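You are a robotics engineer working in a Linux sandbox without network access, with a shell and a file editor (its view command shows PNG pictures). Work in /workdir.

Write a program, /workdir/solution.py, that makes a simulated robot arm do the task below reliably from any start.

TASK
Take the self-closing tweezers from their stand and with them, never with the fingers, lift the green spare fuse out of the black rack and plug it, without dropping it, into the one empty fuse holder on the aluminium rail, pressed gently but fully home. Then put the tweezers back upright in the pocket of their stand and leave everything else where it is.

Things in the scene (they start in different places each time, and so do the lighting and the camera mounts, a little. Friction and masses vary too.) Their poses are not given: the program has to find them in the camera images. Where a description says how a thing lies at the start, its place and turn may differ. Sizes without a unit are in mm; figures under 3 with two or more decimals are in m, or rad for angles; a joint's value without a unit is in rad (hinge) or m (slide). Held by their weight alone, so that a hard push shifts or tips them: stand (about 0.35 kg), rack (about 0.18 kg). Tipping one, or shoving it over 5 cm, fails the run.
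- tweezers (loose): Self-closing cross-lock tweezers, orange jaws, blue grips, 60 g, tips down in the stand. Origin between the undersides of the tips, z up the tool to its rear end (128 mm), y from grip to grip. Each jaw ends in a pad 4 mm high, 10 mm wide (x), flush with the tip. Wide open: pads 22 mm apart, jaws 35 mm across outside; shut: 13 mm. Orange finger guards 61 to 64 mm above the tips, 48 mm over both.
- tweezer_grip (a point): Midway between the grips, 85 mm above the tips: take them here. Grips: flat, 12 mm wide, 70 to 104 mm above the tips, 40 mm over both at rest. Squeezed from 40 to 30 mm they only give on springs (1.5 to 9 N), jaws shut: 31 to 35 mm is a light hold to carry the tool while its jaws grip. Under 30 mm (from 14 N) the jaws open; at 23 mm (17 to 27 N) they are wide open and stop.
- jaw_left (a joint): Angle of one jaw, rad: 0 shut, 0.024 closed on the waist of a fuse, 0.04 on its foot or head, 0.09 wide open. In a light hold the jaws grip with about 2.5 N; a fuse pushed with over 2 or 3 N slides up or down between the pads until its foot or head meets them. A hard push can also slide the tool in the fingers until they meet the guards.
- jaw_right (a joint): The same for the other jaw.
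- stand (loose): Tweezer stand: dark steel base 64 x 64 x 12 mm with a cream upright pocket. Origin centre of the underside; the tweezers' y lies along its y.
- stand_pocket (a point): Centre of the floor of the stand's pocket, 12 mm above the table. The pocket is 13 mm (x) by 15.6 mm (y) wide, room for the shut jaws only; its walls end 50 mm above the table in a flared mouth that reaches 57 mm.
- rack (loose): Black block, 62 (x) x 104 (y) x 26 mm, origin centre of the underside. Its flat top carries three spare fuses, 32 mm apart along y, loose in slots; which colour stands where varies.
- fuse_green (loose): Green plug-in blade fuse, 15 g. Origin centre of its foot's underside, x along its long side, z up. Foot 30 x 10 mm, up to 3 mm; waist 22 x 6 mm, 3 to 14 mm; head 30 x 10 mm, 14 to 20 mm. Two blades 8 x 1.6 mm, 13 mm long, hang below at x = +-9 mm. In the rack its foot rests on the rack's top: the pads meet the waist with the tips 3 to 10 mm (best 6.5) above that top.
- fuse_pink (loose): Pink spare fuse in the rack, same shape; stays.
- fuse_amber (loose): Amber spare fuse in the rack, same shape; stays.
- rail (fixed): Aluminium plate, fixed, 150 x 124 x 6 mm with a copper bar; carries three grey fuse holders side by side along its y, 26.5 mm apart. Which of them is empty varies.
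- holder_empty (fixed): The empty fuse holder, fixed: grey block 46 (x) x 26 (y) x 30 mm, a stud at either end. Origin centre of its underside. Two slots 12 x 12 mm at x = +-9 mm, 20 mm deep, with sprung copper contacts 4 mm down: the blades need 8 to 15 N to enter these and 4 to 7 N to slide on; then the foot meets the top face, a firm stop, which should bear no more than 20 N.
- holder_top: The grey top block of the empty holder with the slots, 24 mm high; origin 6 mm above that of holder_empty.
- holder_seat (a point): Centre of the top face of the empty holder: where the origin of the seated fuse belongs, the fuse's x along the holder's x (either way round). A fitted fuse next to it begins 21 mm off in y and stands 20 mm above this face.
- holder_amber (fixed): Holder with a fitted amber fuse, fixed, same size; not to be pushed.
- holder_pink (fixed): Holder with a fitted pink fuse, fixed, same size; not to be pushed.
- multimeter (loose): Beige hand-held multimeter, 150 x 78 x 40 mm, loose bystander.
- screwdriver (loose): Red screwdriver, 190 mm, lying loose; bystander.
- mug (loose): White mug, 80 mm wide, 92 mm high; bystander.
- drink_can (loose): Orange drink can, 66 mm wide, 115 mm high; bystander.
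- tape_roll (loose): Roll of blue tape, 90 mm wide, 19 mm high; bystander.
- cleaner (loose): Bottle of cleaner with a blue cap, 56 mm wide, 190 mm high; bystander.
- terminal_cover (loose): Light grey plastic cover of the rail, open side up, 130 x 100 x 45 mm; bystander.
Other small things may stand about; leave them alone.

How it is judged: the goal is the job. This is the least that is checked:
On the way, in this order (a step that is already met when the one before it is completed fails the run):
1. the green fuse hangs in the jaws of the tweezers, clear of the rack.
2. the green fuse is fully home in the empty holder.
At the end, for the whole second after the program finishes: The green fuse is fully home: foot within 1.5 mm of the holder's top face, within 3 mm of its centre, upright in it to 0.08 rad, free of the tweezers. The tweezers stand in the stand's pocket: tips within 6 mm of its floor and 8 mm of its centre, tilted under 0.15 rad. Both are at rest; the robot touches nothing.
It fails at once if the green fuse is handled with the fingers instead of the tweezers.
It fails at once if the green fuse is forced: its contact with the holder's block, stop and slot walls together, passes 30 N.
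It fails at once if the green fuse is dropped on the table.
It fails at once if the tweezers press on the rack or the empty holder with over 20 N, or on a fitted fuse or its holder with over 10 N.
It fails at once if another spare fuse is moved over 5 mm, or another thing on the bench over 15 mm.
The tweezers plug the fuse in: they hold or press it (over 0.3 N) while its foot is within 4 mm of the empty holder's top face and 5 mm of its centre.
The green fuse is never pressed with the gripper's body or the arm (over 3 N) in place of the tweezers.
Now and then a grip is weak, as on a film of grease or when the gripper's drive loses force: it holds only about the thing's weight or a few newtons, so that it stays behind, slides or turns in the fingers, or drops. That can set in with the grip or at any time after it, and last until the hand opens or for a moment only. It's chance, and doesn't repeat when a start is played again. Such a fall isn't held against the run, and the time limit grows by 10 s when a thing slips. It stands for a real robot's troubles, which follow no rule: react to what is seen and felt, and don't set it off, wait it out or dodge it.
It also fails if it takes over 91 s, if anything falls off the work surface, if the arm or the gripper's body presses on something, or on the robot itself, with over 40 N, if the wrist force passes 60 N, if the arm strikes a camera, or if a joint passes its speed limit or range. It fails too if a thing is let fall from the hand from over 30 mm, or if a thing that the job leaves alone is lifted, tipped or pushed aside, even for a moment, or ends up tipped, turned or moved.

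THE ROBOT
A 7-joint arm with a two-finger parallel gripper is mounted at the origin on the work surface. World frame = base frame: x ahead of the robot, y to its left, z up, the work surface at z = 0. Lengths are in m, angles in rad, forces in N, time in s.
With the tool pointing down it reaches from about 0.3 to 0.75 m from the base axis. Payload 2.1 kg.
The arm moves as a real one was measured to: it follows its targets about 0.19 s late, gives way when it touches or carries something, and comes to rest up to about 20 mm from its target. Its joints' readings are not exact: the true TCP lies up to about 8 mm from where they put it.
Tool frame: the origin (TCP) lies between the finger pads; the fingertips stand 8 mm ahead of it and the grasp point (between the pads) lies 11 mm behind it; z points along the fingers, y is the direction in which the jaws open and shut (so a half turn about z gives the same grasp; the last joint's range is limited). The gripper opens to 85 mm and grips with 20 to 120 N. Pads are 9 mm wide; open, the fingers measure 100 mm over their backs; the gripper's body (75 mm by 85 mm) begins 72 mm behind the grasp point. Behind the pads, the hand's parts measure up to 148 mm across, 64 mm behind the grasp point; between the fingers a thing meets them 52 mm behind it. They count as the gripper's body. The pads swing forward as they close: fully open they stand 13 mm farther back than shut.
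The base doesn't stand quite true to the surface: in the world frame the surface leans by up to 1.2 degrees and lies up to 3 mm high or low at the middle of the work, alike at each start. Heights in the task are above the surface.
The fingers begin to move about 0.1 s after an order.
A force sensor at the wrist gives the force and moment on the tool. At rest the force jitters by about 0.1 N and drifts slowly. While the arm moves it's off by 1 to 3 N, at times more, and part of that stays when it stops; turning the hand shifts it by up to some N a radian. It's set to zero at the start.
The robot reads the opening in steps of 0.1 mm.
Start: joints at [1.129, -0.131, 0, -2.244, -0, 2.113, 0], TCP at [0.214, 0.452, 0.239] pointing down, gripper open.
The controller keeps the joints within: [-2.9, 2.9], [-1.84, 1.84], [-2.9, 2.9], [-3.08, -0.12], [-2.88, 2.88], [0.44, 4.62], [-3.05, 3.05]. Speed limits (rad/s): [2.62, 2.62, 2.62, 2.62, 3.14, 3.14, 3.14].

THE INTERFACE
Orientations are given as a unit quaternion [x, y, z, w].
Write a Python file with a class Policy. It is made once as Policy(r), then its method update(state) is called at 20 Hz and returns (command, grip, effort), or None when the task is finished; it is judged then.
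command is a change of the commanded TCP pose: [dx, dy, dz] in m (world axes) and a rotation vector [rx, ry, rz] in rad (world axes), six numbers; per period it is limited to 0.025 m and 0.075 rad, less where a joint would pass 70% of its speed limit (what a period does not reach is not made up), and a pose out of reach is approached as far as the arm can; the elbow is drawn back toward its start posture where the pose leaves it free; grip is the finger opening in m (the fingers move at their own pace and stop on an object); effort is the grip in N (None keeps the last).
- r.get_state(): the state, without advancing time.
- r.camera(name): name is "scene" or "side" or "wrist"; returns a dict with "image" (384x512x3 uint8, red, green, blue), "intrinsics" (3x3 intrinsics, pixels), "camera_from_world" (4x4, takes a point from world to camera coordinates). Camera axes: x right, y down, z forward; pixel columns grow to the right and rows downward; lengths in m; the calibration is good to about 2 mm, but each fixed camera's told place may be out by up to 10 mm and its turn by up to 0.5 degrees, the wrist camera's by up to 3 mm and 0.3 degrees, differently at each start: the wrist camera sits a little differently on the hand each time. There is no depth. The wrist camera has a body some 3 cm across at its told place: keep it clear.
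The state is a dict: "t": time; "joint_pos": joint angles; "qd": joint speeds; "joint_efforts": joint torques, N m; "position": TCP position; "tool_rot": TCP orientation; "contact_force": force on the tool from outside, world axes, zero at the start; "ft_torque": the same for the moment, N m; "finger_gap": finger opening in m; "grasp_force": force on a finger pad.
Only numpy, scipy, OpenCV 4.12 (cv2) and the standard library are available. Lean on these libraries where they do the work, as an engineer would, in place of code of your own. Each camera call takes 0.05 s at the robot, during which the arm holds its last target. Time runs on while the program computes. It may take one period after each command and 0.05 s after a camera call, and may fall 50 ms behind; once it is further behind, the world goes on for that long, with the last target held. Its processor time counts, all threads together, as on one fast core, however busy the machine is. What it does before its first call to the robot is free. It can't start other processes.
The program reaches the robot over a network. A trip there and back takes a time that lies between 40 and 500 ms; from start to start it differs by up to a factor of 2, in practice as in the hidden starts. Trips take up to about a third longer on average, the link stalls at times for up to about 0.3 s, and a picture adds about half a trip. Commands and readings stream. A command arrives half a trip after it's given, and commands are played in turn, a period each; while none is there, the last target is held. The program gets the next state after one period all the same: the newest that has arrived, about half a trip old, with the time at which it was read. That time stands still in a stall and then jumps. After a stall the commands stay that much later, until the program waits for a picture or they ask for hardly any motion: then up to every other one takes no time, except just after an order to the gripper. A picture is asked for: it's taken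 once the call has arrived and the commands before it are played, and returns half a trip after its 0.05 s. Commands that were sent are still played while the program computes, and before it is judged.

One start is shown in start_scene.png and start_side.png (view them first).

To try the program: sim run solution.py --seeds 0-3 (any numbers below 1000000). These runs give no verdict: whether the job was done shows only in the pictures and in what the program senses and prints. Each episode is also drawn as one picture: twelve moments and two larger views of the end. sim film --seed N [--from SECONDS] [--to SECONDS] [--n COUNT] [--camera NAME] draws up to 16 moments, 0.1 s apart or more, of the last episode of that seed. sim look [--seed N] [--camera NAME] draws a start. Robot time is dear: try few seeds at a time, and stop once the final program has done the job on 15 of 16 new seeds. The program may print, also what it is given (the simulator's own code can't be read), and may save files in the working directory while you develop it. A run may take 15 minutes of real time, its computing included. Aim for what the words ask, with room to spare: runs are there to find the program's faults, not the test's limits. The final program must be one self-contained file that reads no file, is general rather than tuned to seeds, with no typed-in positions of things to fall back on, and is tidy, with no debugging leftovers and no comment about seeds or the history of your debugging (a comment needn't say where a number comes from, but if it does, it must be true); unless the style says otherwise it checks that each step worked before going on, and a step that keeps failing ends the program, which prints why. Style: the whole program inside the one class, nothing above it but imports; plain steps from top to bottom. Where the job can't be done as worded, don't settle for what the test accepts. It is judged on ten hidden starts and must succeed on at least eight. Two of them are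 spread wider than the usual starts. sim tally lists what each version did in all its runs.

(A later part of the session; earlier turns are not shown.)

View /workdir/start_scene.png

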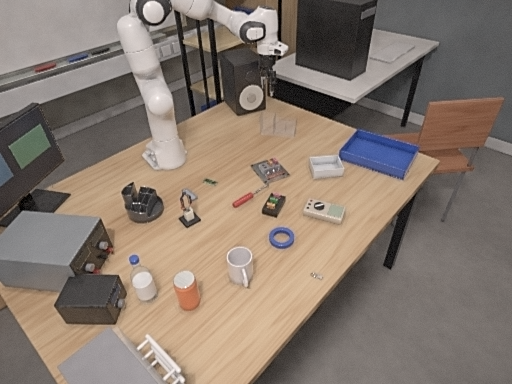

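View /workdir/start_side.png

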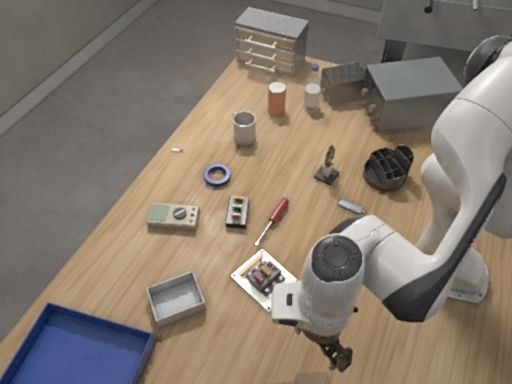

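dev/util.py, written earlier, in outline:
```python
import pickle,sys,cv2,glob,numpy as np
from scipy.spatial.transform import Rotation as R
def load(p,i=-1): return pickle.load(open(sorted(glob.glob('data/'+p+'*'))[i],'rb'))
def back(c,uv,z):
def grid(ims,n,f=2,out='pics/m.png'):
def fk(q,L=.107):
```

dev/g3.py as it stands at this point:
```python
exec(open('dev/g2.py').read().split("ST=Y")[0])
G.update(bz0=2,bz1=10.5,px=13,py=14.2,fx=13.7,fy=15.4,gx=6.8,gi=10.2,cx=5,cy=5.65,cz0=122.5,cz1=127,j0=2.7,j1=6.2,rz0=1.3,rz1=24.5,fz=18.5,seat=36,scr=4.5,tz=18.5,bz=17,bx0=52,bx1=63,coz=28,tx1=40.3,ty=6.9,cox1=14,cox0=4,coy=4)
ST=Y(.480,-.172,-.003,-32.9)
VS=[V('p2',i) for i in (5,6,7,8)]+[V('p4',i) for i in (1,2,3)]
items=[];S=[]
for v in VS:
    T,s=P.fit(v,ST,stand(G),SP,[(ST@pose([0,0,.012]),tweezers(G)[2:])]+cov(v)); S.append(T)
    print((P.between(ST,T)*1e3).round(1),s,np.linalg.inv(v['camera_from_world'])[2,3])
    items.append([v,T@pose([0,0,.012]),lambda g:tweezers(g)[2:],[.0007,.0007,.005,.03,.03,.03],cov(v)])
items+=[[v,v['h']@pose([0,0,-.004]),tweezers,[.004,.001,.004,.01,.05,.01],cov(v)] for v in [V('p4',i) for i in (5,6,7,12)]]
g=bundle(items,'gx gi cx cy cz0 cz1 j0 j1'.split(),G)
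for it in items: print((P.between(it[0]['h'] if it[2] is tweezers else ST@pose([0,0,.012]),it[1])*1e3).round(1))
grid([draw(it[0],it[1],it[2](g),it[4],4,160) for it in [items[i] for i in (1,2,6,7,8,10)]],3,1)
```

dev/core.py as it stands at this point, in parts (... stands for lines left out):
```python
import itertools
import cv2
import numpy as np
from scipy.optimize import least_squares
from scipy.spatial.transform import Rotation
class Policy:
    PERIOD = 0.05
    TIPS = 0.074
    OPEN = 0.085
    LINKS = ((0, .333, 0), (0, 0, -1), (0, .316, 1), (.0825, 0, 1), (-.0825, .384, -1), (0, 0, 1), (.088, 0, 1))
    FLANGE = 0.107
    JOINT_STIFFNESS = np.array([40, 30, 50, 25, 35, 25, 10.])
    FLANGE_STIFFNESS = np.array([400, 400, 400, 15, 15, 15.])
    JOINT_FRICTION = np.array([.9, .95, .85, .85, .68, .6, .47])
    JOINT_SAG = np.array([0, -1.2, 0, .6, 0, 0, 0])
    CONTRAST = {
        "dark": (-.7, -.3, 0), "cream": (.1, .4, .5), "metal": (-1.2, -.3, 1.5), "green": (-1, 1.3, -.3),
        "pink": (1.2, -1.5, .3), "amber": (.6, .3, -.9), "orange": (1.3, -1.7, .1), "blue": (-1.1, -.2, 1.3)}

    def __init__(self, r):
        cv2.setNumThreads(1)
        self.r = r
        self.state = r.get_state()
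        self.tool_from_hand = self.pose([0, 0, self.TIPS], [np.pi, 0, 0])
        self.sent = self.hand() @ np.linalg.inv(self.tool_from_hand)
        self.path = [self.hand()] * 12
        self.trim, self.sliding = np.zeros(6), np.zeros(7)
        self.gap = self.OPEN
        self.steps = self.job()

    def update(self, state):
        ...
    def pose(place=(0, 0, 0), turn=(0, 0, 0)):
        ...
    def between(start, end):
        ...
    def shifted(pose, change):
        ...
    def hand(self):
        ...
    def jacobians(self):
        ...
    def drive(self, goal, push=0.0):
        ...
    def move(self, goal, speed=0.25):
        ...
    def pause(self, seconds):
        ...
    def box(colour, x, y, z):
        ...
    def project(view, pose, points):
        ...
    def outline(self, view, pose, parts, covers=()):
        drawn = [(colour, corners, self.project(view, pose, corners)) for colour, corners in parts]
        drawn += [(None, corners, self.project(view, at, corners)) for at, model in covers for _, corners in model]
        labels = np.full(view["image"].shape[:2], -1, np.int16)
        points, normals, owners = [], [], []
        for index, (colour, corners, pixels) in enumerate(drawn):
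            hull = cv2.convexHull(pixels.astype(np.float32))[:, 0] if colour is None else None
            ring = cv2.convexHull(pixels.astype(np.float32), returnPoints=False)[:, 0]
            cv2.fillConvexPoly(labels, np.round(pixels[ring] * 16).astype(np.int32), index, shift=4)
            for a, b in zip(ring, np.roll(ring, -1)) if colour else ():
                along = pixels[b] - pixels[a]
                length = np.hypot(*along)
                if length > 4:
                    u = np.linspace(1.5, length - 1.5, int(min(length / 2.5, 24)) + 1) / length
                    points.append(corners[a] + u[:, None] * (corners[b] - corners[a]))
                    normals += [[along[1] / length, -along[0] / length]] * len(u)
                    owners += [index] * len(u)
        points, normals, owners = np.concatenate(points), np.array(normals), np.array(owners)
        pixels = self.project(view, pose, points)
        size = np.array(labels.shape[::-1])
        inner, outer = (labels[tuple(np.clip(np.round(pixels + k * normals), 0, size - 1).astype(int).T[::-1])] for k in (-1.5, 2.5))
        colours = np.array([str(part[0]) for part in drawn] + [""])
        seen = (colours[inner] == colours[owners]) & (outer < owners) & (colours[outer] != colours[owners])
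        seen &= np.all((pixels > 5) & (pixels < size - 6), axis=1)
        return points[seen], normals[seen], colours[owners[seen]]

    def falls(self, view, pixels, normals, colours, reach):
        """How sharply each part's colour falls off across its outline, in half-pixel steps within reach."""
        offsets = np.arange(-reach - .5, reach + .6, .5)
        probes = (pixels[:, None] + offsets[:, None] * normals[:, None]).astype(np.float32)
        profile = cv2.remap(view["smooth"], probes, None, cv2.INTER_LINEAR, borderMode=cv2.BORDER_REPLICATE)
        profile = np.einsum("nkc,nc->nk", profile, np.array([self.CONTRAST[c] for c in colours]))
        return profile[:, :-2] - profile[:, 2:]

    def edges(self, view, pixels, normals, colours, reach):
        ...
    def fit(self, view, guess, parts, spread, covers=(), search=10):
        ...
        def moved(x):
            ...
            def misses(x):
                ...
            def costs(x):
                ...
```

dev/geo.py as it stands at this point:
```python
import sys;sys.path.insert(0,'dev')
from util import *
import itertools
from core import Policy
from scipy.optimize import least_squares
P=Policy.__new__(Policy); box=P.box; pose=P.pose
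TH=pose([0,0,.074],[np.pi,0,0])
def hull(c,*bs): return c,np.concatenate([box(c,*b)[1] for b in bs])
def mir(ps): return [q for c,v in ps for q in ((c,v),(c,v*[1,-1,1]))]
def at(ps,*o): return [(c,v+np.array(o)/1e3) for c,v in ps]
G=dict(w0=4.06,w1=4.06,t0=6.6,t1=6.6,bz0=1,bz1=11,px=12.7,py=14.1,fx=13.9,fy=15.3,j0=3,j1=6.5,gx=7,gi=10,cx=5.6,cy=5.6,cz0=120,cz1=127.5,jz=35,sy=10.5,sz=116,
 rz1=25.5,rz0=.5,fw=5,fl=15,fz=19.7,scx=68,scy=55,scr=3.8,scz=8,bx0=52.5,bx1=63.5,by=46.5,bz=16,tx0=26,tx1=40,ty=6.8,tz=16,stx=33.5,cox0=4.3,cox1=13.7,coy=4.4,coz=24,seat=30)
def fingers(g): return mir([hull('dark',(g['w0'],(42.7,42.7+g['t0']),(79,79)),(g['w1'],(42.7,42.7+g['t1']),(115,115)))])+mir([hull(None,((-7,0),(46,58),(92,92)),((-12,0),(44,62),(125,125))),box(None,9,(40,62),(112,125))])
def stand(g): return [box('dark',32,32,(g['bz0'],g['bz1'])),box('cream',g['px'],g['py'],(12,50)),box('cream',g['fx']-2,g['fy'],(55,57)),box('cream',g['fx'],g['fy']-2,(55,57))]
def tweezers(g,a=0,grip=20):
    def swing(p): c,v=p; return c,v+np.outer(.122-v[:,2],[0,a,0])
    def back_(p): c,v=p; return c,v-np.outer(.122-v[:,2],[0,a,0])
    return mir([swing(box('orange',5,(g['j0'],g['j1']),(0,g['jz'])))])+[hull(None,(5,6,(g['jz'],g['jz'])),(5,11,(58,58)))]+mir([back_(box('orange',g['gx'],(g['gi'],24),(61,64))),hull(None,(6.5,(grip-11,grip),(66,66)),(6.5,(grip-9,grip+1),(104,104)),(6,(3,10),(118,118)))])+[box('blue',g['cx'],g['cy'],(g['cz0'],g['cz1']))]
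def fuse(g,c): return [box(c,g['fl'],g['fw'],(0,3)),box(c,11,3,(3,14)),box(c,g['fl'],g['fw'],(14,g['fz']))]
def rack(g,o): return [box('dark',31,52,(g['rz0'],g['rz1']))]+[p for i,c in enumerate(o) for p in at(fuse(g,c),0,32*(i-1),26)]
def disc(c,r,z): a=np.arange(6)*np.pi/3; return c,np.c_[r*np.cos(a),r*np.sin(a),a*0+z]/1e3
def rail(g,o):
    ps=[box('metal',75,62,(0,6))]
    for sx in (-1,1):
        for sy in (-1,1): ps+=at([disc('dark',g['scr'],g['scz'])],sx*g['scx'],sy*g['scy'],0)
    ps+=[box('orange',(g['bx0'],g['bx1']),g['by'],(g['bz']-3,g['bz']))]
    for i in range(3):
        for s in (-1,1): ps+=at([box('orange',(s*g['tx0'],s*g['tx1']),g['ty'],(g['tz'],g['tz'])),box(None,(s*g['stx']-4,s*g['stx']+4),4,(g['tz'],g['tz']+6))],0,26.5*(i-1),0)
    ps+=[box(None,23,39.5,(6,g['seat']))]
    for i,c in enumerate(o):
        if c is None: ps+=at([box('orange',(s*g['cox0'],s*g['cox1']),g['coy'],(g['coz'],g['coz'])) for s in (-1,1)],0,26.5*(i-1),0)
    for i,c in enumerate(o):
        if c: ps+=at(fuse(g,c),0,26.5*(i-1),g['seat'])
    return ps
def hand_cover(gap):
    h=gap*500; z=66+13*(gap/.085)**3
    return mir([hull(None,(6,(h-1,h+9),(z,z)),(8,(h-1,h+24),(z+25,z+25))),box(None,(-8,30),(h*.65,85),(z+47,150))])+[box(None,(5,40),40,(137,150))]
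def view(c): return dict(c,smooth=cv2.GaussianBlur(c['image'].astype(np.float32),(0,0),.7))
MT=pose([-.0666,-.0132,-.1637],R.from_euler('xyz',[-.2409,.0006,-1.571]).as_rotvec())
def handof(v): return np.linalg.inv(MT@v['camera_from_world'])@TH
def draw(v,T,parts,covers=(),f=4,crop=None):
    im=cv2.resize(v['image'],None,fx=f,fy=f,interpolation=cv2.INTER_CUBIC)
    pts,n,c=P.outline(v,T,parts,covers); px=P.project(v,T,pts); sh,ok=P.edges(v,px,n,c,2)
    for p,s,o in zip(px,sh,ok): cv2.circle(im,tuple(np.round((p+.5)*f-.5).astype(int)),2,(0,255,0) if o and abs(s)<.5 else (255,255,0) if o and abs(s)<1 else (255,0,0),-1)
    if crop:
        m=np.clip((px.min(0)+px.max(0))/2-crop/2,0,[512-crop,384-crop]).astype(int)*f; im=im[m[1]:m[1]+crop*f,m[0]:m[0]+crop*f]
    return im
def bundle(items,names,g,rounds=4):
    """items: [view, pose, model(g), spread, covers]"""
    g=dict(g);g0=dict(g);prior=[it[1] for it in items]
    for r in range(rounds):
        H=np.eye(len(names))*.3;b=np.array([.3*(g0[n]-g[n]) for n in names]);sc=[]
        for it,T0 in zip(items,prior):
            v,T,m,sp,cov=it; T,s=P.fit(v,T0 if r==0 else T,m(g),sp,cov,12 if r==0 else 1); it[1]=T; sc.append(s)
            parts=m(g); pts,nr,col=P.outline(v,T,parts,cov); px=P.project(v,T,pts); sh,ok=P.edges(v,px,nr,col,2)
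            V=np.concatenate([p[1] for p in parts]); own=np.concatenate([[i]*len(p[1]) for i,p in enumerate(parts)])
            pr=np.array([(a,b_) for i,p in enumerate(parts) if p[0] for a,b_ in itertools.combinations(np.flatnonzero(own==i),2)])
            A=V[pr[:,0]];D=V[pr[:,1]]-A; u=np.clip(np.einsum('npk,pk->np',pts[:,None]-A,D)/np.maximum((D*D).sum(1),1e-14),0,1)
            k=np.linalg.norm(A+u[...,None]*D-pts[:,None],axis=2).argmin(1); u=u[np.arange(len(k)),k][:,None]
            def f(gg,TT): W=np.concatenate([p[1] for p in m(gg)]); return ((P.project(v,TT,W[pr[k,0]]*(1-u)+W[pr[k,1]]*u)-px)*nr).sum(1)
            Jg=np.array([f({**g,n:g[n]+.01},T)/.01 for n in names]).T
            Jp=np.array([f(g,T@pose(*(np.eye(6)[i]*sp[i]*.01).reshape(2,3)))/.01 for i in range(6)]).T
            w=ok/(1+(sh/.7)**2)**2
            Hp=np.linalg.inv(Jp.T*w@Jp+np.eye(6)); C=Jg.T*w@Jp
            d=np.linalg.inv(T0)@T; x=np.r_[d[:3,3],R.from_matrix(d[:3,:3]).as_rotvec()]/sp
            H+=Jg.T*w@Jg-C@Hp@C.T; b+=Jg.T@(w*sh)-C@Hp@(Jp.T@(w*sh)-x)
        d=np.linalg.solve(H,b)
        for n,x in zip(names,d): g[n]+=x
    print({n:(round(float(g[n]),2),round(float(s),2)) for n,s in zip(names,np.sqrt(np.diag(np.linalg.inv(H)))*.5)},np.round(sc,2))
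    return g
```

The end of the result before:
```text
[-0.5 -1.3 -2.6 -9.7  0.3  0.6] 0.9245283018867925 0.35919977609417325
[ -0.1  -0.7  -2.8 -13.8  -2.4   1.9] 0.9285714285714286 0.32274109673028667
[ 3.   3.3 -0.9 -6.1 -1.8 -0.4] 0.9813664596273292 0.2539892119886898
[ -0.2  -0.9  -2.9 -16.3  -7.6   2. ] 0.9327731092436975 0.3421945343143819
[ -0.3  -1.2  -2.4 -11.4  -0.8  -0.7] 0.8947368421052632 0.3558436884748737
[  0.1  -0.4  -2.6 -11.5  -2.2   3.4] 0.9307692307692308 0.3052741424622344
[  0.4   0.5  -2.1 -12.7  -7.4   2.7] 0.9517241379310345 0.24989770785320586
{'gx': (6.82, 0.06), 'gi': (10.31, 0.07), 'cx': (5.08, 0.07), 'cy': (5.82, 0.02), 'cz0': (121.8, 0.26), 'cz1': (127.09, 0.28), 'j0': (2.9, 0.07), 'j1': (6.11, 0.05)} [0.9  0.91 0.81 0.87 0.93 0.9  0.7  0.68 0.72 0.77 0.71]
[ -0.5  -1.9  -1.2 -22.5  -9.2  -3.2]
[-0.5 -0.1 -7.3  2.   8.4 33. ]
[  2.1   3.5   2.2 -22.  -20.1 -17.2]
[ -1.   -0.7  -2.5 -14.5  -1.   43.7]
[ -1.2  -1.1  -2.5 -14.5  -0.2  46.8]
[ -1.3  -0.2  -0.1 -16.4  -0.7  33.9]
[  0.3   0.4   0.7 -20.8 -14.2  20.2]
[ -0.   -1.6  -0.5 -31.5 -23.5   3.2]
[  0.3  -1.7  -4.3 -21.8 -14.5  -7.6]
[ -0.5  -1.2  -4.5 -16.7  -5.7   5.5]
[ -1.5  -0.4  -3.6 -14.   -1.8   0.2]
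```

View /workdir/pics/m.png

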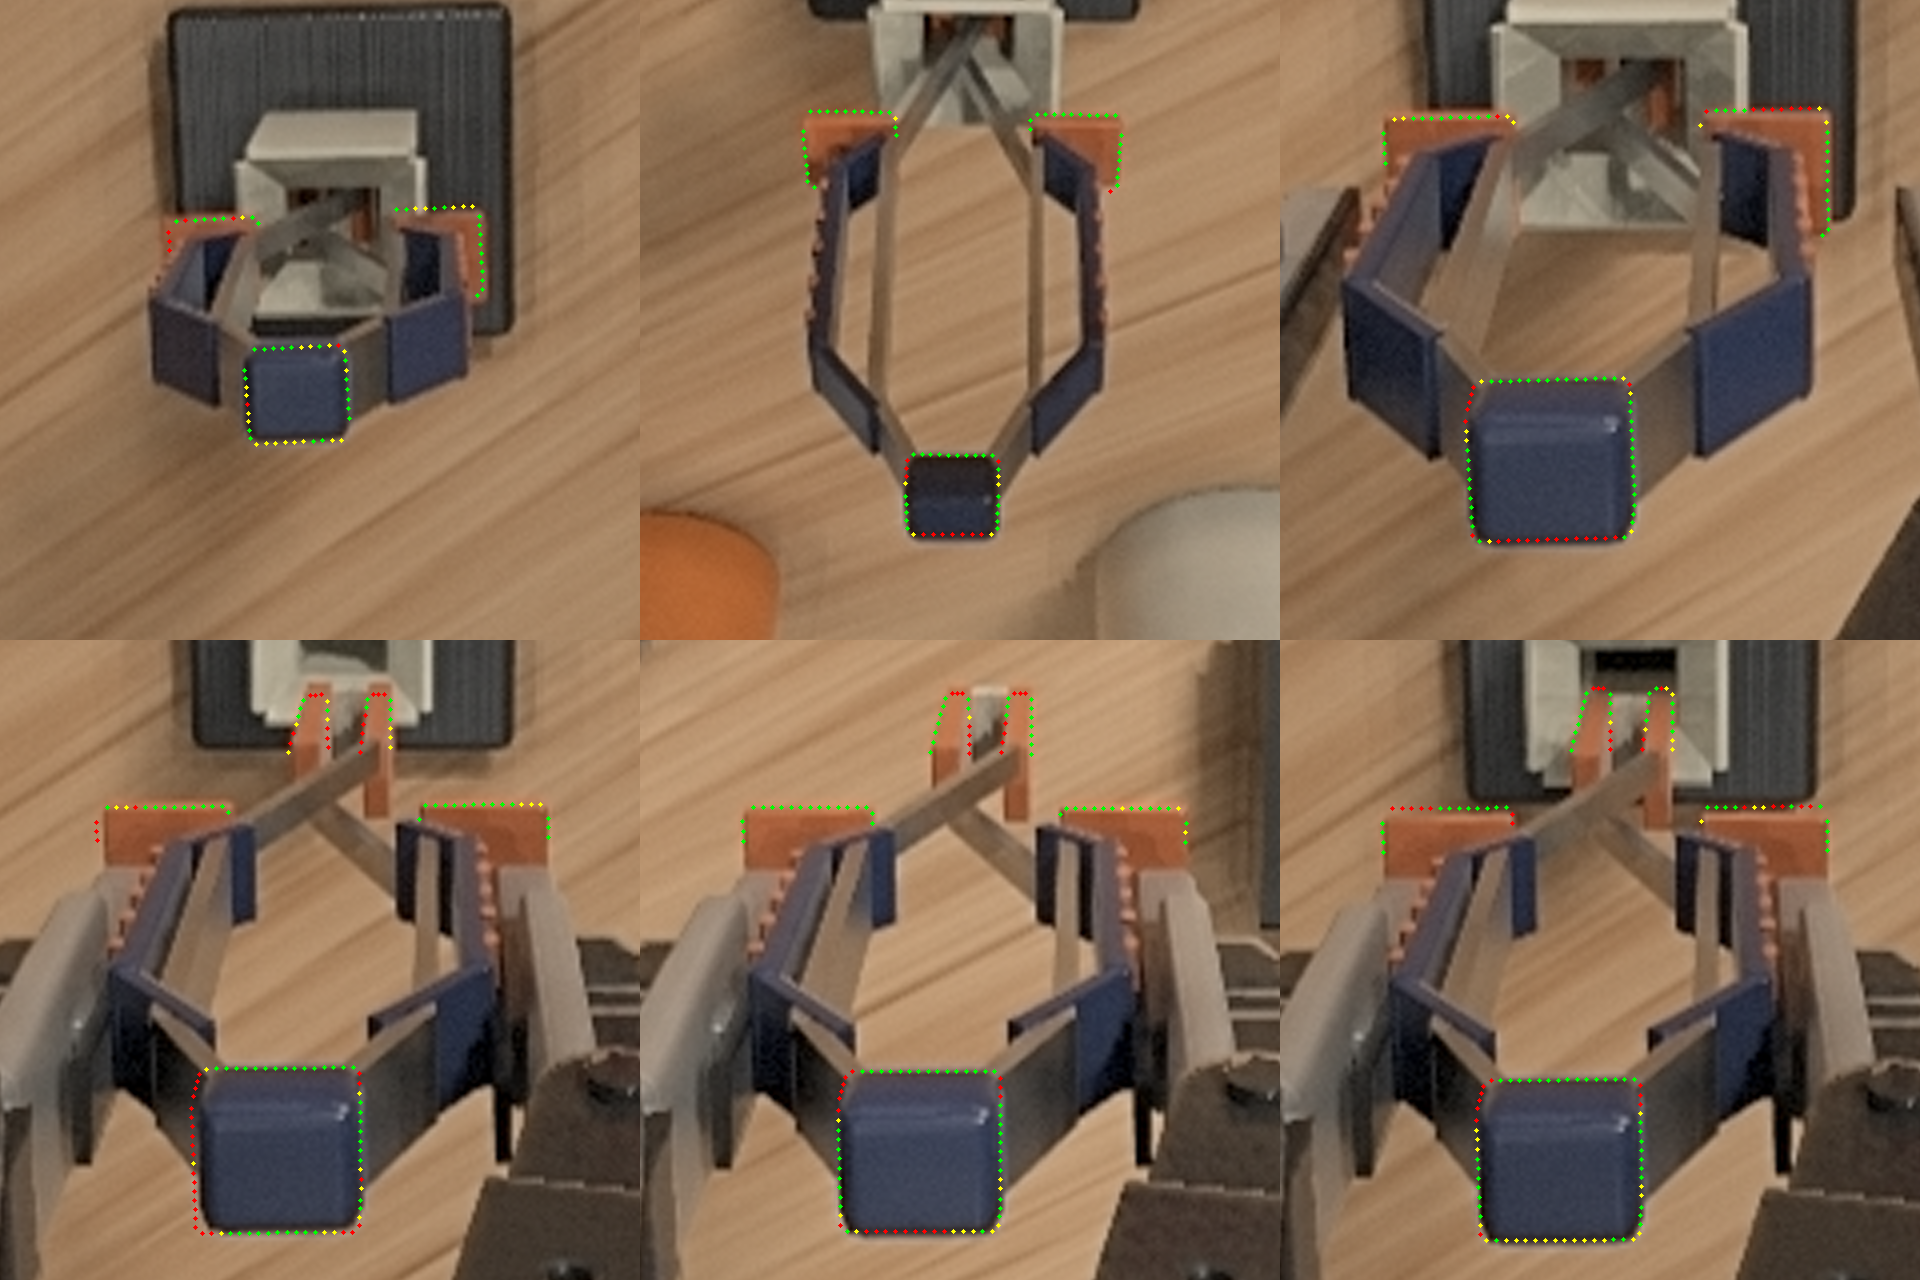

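```bash
cd /workdir; python3 -c "
import sys;sys.path.insert(0,'dev')
from util import *
log,p=load('p4')
im=p[6][1]['image']; Y=cv2.cvtColor(im,cv2.COLOR_RGB2YCrCb)
print(im[214:228,172:182].mean(1).round(0).T); print(Y[214:228,172:182].mean(1).round(0).T)
print(Y[224:232,162:176].mean(0).round(0).T);print(Y[224:232,272:286].mean(0).round(0).T)
I=[]
for i in (6,12):
  Y=cv2.cvtColor(p[i][1]['image'][180:340,160:290],cv2.COLOR_RGB2YCrCb).astype(float)
  I+=[Y[...,0],(Y[...,1]-120)*4,(Y[...,2]-90)*4]
I=[cv2.resize(np.clip(i,0,255).astype(np.uint8),None,fx=5,fy=5,interpolation=0) for i in I]
cv2.imwrite('pics/m.png',np.vstack([np.hstack(I[:3]),np.hstack(I[3:])]))
"
```

View /workdir/pics/m.png

```text
[[184. 185. 186. 188. 192. 197. 196. 185. 183. 173. 170. 170. 163. 160.]
 [146. 147. 147. 148. 148. 148. 139. 120. 112.  99.  96.  97.  92.  90.]
 [109. 110. 110. 110. 111. 110. 100.  82.  74.  62.  60.  62.  58.  56.]]
[[153. 154. 154. 156. 157. 158. 152. 135. 129. 117. 114. 115. 109. 107.]
 [150. 150. 151. 151. 152. 156. 159. 164. 167. 168. 168. 167. 167. 166.]
 [103. 103. 103. 103. 102. 101.  99.  98.  97.  97.  98.  98.  99.  99.]]
[[154. 155. 156. 157. 159. 154. 102. 114. 114. 115. 112. 111. 108. 108.]
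 [150. 150. 151. 152. 154. 157. 160. 164. 166. 167. 167. 167. 166. 166.]
 [103. 103. 103. 103. 102. 101. 100.  99.  99.  98.  98.  98.  99.  99.]]
[[108. 106. 110. 108. 110. 112. 112.  99.  96.  95.  92.  90.  89.  88.]
 [166. 166. 166. 166. 164. 162. 157. 152. 148. 145. 144. 143. 143. 142.]
 [ 99.  99.  99.  99. 100. 101. 103. 105. 108. 110. 111. 112. 112. 112.]]
```

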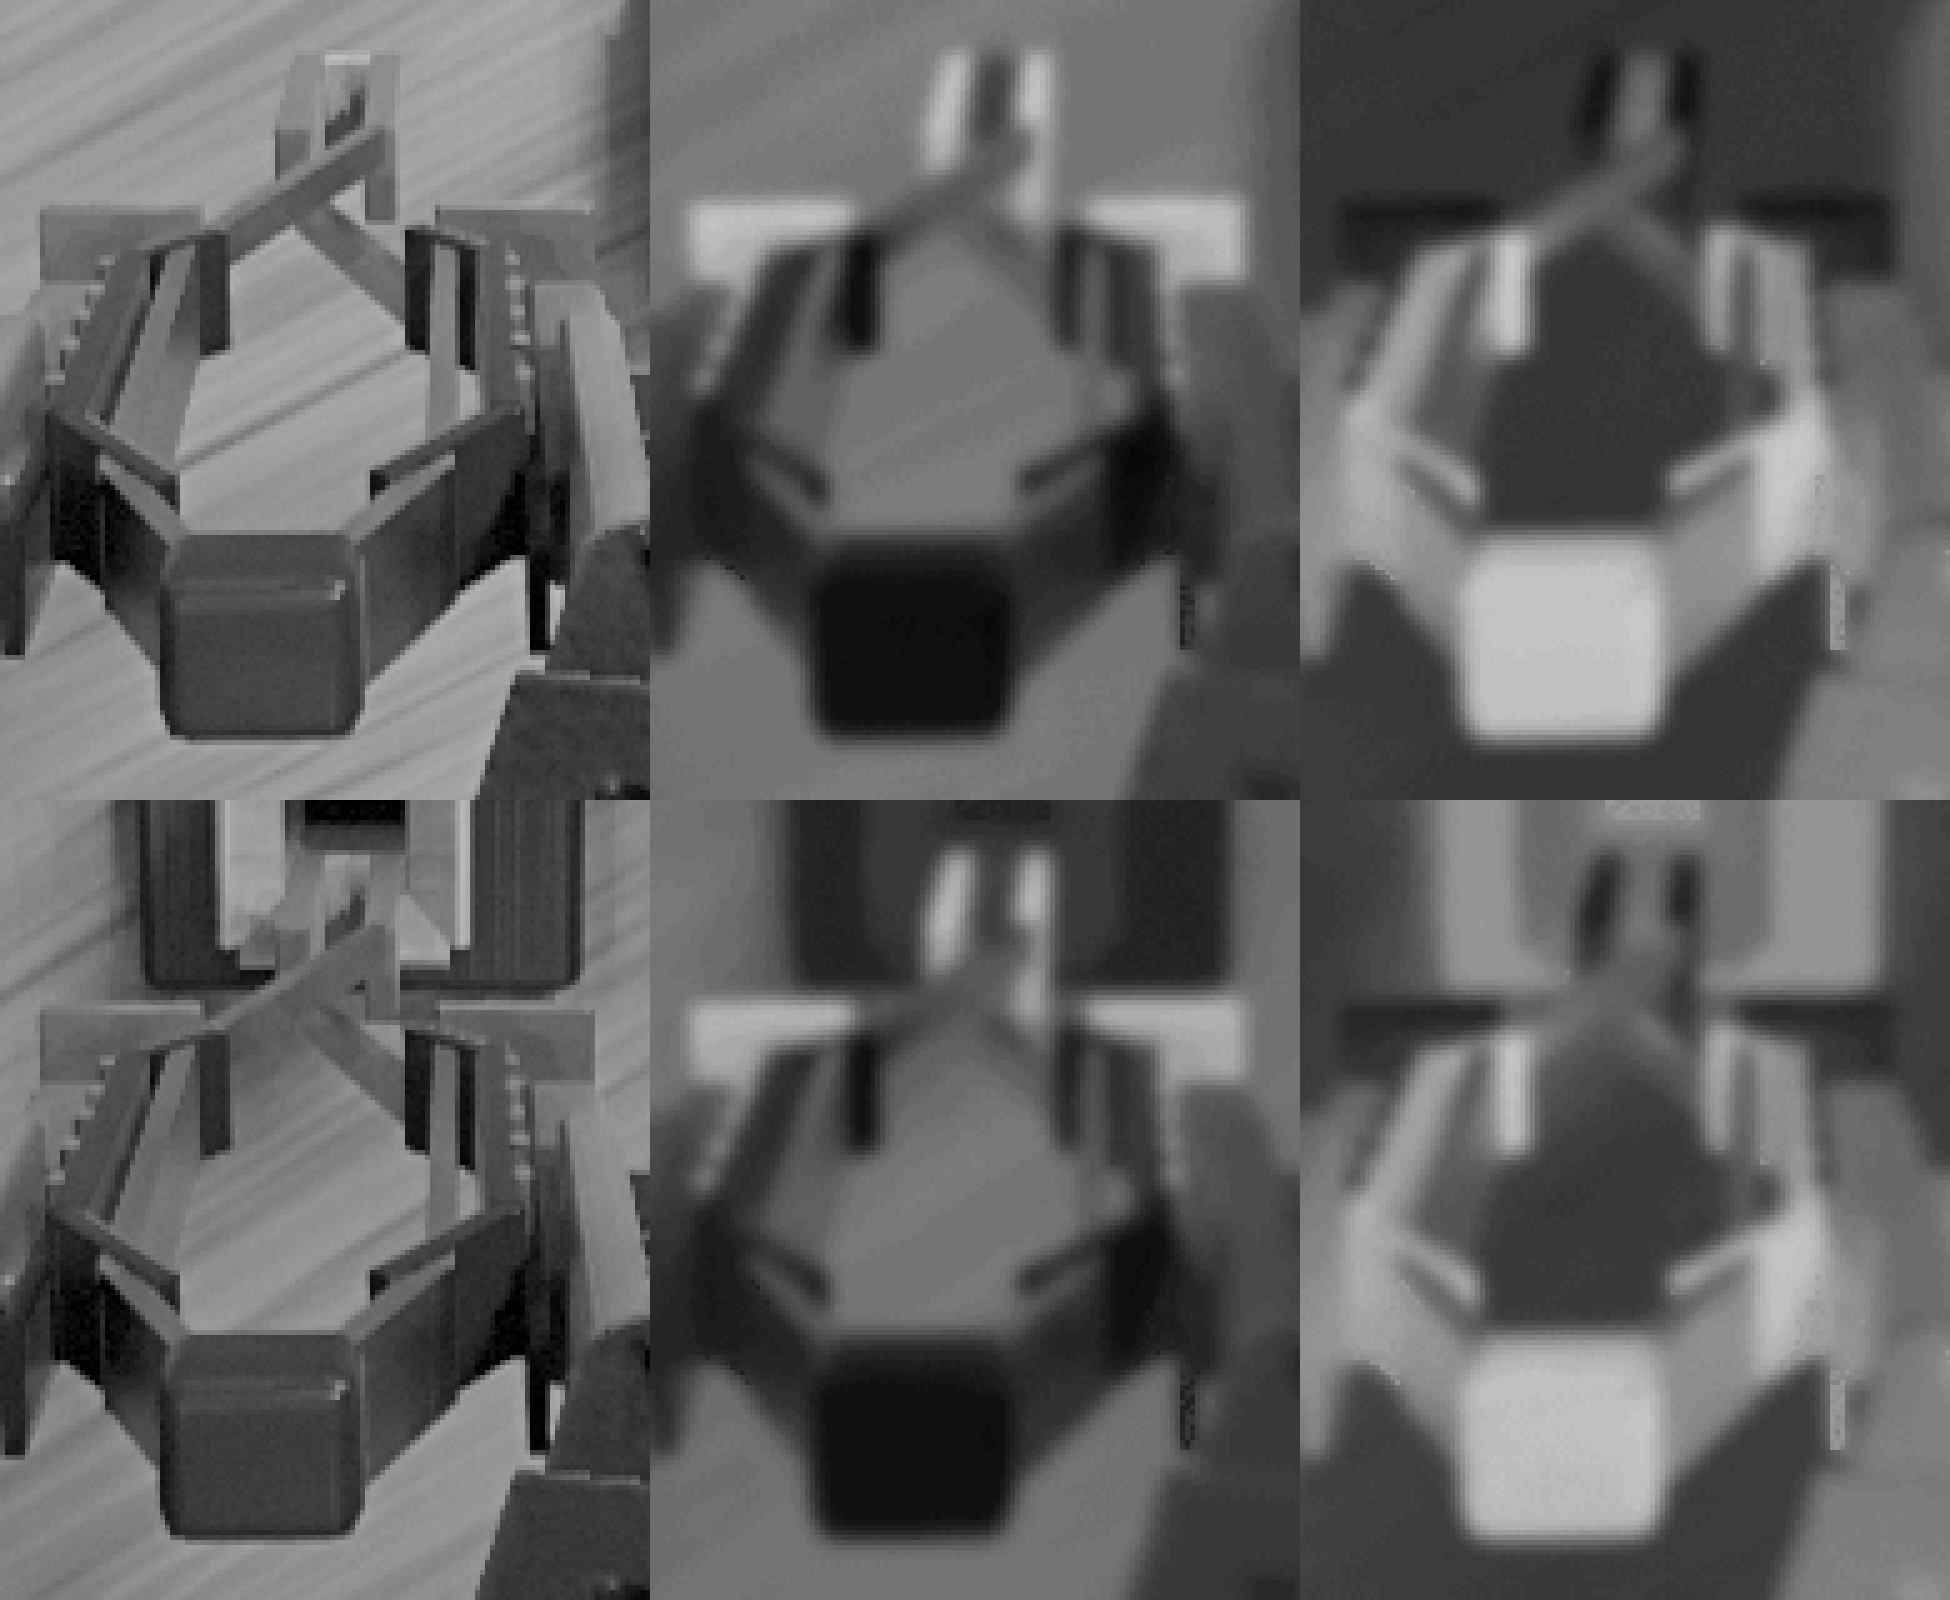

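```bash
cd /workdir; python3 - <<'E'
s=open('dev/core.py').read()
a=s.index("    CONTRAST = {");b=s.index("    def __init__")
s=s[:a]+'''    CONTRAST = {"dark": (-.7, -.3, 0), "cream": (.1, .4, .5), "metal": (-1, 0, 1), "green": (-.8, 1, -.2),
                "pink": (.8, -1, .2), "amber": (.6, .4, -1), "orange": (1, -1, 0), "blue": (-.8, -.2, 1)}

'''+s[b:]
s=s.replace('''        profile = np.einsum("nkc,nc->nk", profile, np.array([self.CONTRAST[c] for c in colours]))
        return profile[:, :-2] - profile[:, 2:]
''','''        step = profile[:, :-2] - profile[:, 2:]
        fall = np.einsum("nkc,nc->nk", step, np.array([self.CONTRAST[c] for c in colours]))
        return fall * (1 + np.abs(step @ [.3, .59, .11]) / 10)
''').replace("top > 3","top > 2").replace("min(length / 2.5, 24)","min(length / 2, 24)")
open('dev/core.py','w').write(s)
E
python3 dev/g3.py
```

View /workdir/pics/m.png

```text
[ -0.5  -1.2  -2.6 -10.2  -0.1   1.4] 0.9304347826086956 0.35919977609417325
[ -0.1  -0.7  -2.8 -13.9  -2.9   2.2] 0.9202898550724637 0.32274109673028667
[ 3.   3.2 -0.9 -6.3 -1.7  0. ] 0.9775280898876404 0.2539892119886898
[ -0.2  -0.9  -2.8 -16.9  -7.8   1.5] 0.921875 0.3421945343143819
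[ -0.3  -1.2  -2.5 -13.   -3.   -0.6] 0.9193548387096774 0.3558436884748737
[  0.   -0.4  -2.6 -11.2  -2.5   3.3] 0.9246575342465754 0.3052741424622344
[  0.4   0.5  -2.1 -12.7  -7.6   2.6] 0.9386503067484663 0.24989770785320586
{'gx': (7.02, 0.06), 'gi': (10.25, 0.05), 'cx': (4.65, 0.04), 'cy': (5.69, 0.02), 'cz0': (121.08, 0.24), 'cz1': (127.8, 0.2), 'j0': (2.77, 0.04), 'j1': (6.19, 0.04)} [0.89 0.97 0.95 0.87 1.   0.98 0.82 0.83 0.81 0.84 0.82]
[ -1.5  -0.1   0.5 -10.1  -4.2  -3. ]
[-0.5  0.9 -1.9 -0.9 -3.1 -3.1]
[  2.2   3.6   2.7 -21.9 -21.4  -1.4]
[ -0.7   0.2   2.5 -17.6 -16.5  -3.7]
[ -1.3  -0.1   1.2 -11.6  -4.8  -0.6]
[ -1.    0.6   2.5 -15.5  -7.8  -3.8]
[ -0.4   1.3   2.3 -17.1 -12.2  -4.5]
[ -0.3  -1.3  -4.2 -17.7  -6.5 -14.7]
[  0.2  -1.6  -3.7 -21.1 -13.   -6.3]
[  0.1  -1.6  -4.4 -20.4 -10.9   1.1]
[ -0.8  -0.9  -3.8 -16.3  -4.    1.3]
```

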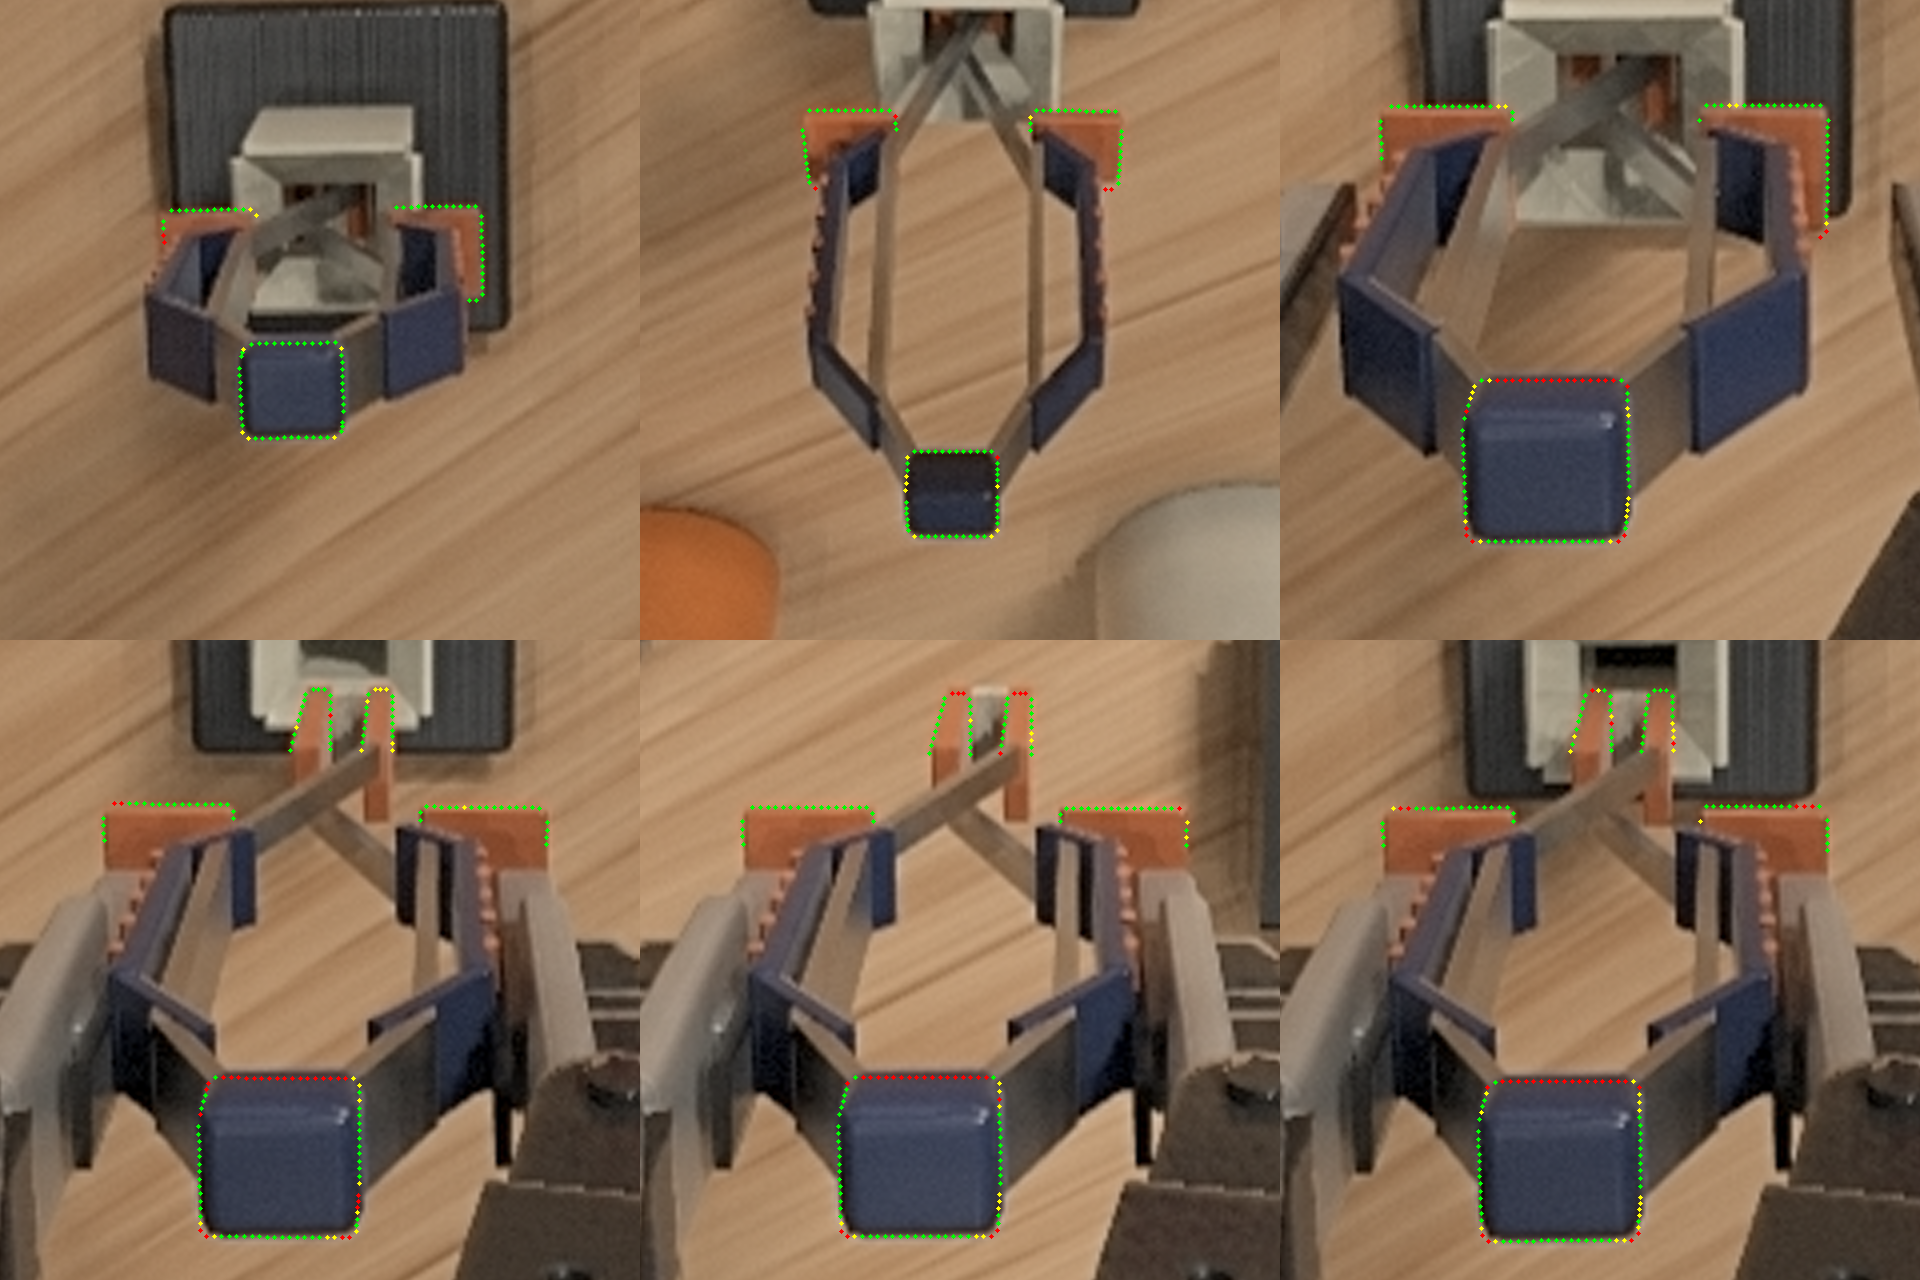

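```bash
cd /workdir; python3 - <<'E'
s=open('dev/geo.py').read()
s=s.replace("(g['gi'],24)","(g['gi'],g['go'])").replace("[box('blue',g['cx'],g['cy'],(g['cz0'],g['cz1']))]","[hull('blue',(g['cx']-1,g['cy']-1,(g['cz0'],g['cz1'])),(g['cx']-1,g['cy'],(g['cz0']+1,g['cz1']-1)),(g['cx'],g['cy']-1,(g['cz0']+1,g['cz1']-1)))]").replace("G=dict(","G=dict(go=24,lift=0,lx=0,ly=0,")
open('dev/geo.py','w').write(s)
E
cat > dev/g4.py <<'E'
exec(open('dev/g2.py').read().split("ST=Y")[0])
G.update(bz0=2,bz1=10.5,px=13,py=14.2,fx=13.7,fy=15.4,gx=7,gi=10.2,cx=5.4,cy=5.7,cz0=120,cz1=128,j0=2.8,j1=6.2)
ST=Y(.480,-.172,-.005,-32.9)
def both(g): return stand(g)+[(c,v+np.outer(v[:,2],[g['lx']/100,g['ly']/100,0])+[0,0,.012+g['lift']/1e3]) for c,v in tweezers(g)[2:]]
for names in ('lift lx ly go gx gi cx cy cz0 cz1 px py fx fy bz0 bz1','lx ly go gx gi cx cy cz0 cz1 px py fx fy bz0 bz1'):
  items=[[v,ST,both,SP,cov(v)] for v in [V('p2',i) for i in (5,6,7,8)]+[V('p4',i) for i in (1,2,3)]+[V('p1',5)]]
  g=bundle(items,names.split(),G,6)
  for it in items: print((P.between(ST,it[1])*1e3).round(1))
it2=[[v,v['h']@pose([0,0,-.006]),tweezers,[.004,.001,.004,.01,.05,.01],cov(v)] for v in [V('p4',i) for i in (5,6,7,12)]]
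g=bundle(it2,'j0 j1'.split(),g)
for it in it2: print((P.between(it[0]['h'],it[1])*1e3).round(1))
grid([draw(it[0],it[1],it[2](g),it[4],3,220) for it in [items[i] for i in (1,2,6)]+it2[:3]],3,1)
E
python3 dev/g4.py
```

View /workdir/pics/m.png

```text
{'lift': (1.44, 0.32), 'lx': (-0.7, 0.23), 'ly': (-0.07, 0.07), 'go': (24.45, 0.06), 'gx': (7.15, 0.05), 'gi': (10.34, 0.09), 'cx': (5.32, 0.04), 'cy': (5.84, 0.03), 'cz0': (120.85, 0.2), 'cz1': (128.46, 0.19), 'px': (12.97, 0.05), 'py': (14.22, 0.04), 'fx': (13.76, 0.09), 'fy': (15.43, 0.04), 'bz0': (1.83, 0.21), 'bz1': (10.98, 0.3)} [0.97 0.96 0.97 0.95 0.91 0.95 0.95 0.94]
[ -0.3  -1.4  -2.3 -11.2  -3.4   2. ]
[ -0.   -0.7  -1.1 -12.3  -4.    1. ]
[ 3.3  3.   0.3 -2.5  4.9 -0.7]
[ -0.1  -0.9  -1.4 -12.9  -4.5   0.6]
[ -0.2  -1.3  -1.1 -14.   -4.9  -1. ]
[  0.1  -0.5  -0.6 -12.9  -4.8   0.9]
[ 0.3  0.5 -0.3 -9.8 -2.2  0.3]
[  1.2  -1.2  -1.6 -16.   -4.4  -2.7]
{'lx': (-0.16, 0.15), 'ly': (-0.19, 0.07), 'go': (24.59, 0.05), 'gx': (7.04, 0.04), 'gi': (10.4, 0.09), 'cx': (5.34, 0.04), 'cy': (5.88, 0.02), 'cz0': (120.83, 0.17), 'cz1': (128.57, 0.17), 'px': (12.98, 0.05), 'py': (14.21, 0.04), 'fx': (13.81, 0.08), 'fy': (15.42, 0.04), 'bz0': (1.69, 0.2), 'bz1': (11.1, 0.3)} [0.96 0.96 0.97 0.94 0.91 0.95 0.96 0.93]
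[ -0.3  -1.4  -2.6 -12.4  -5.5   3.2]
[ -0.   -0.7  -1.2 -13.1  -5.3   1.7]
[ 3.   3.2  0.4  4.8 15.8 -0.1]
[ -0.1  -0.9  -1.7 -14.3  -5.8   0.9]
[ -0.2  -1.4  -1.3 -15.3  -6.7  -0.8]
[  0.1  -0.5  -0.7 -13.5  -6.1   1.3]
[ 0.3  0.5 -0.3 -9.2 -2.   0.8]
[  1.3  -1.2  -2.2 -18.5  -3.2  -3.3]
{'j0': (2.82, 0.04), 'j1': (6.25, 0.04)} [0.95 0.9  0.93 0.91]
[  0.3  -1.9  -7.7 -13.6  -2.4 -13.6]
[  0.8  -2.1  -7.4 -16.7  -7.6  -5.3]
[  0.8  -2.2  -7.6 -17.7  -8.    1.5]
[ -0.1  -1.6  -7.6 -11.5   0.5   3.2]
```

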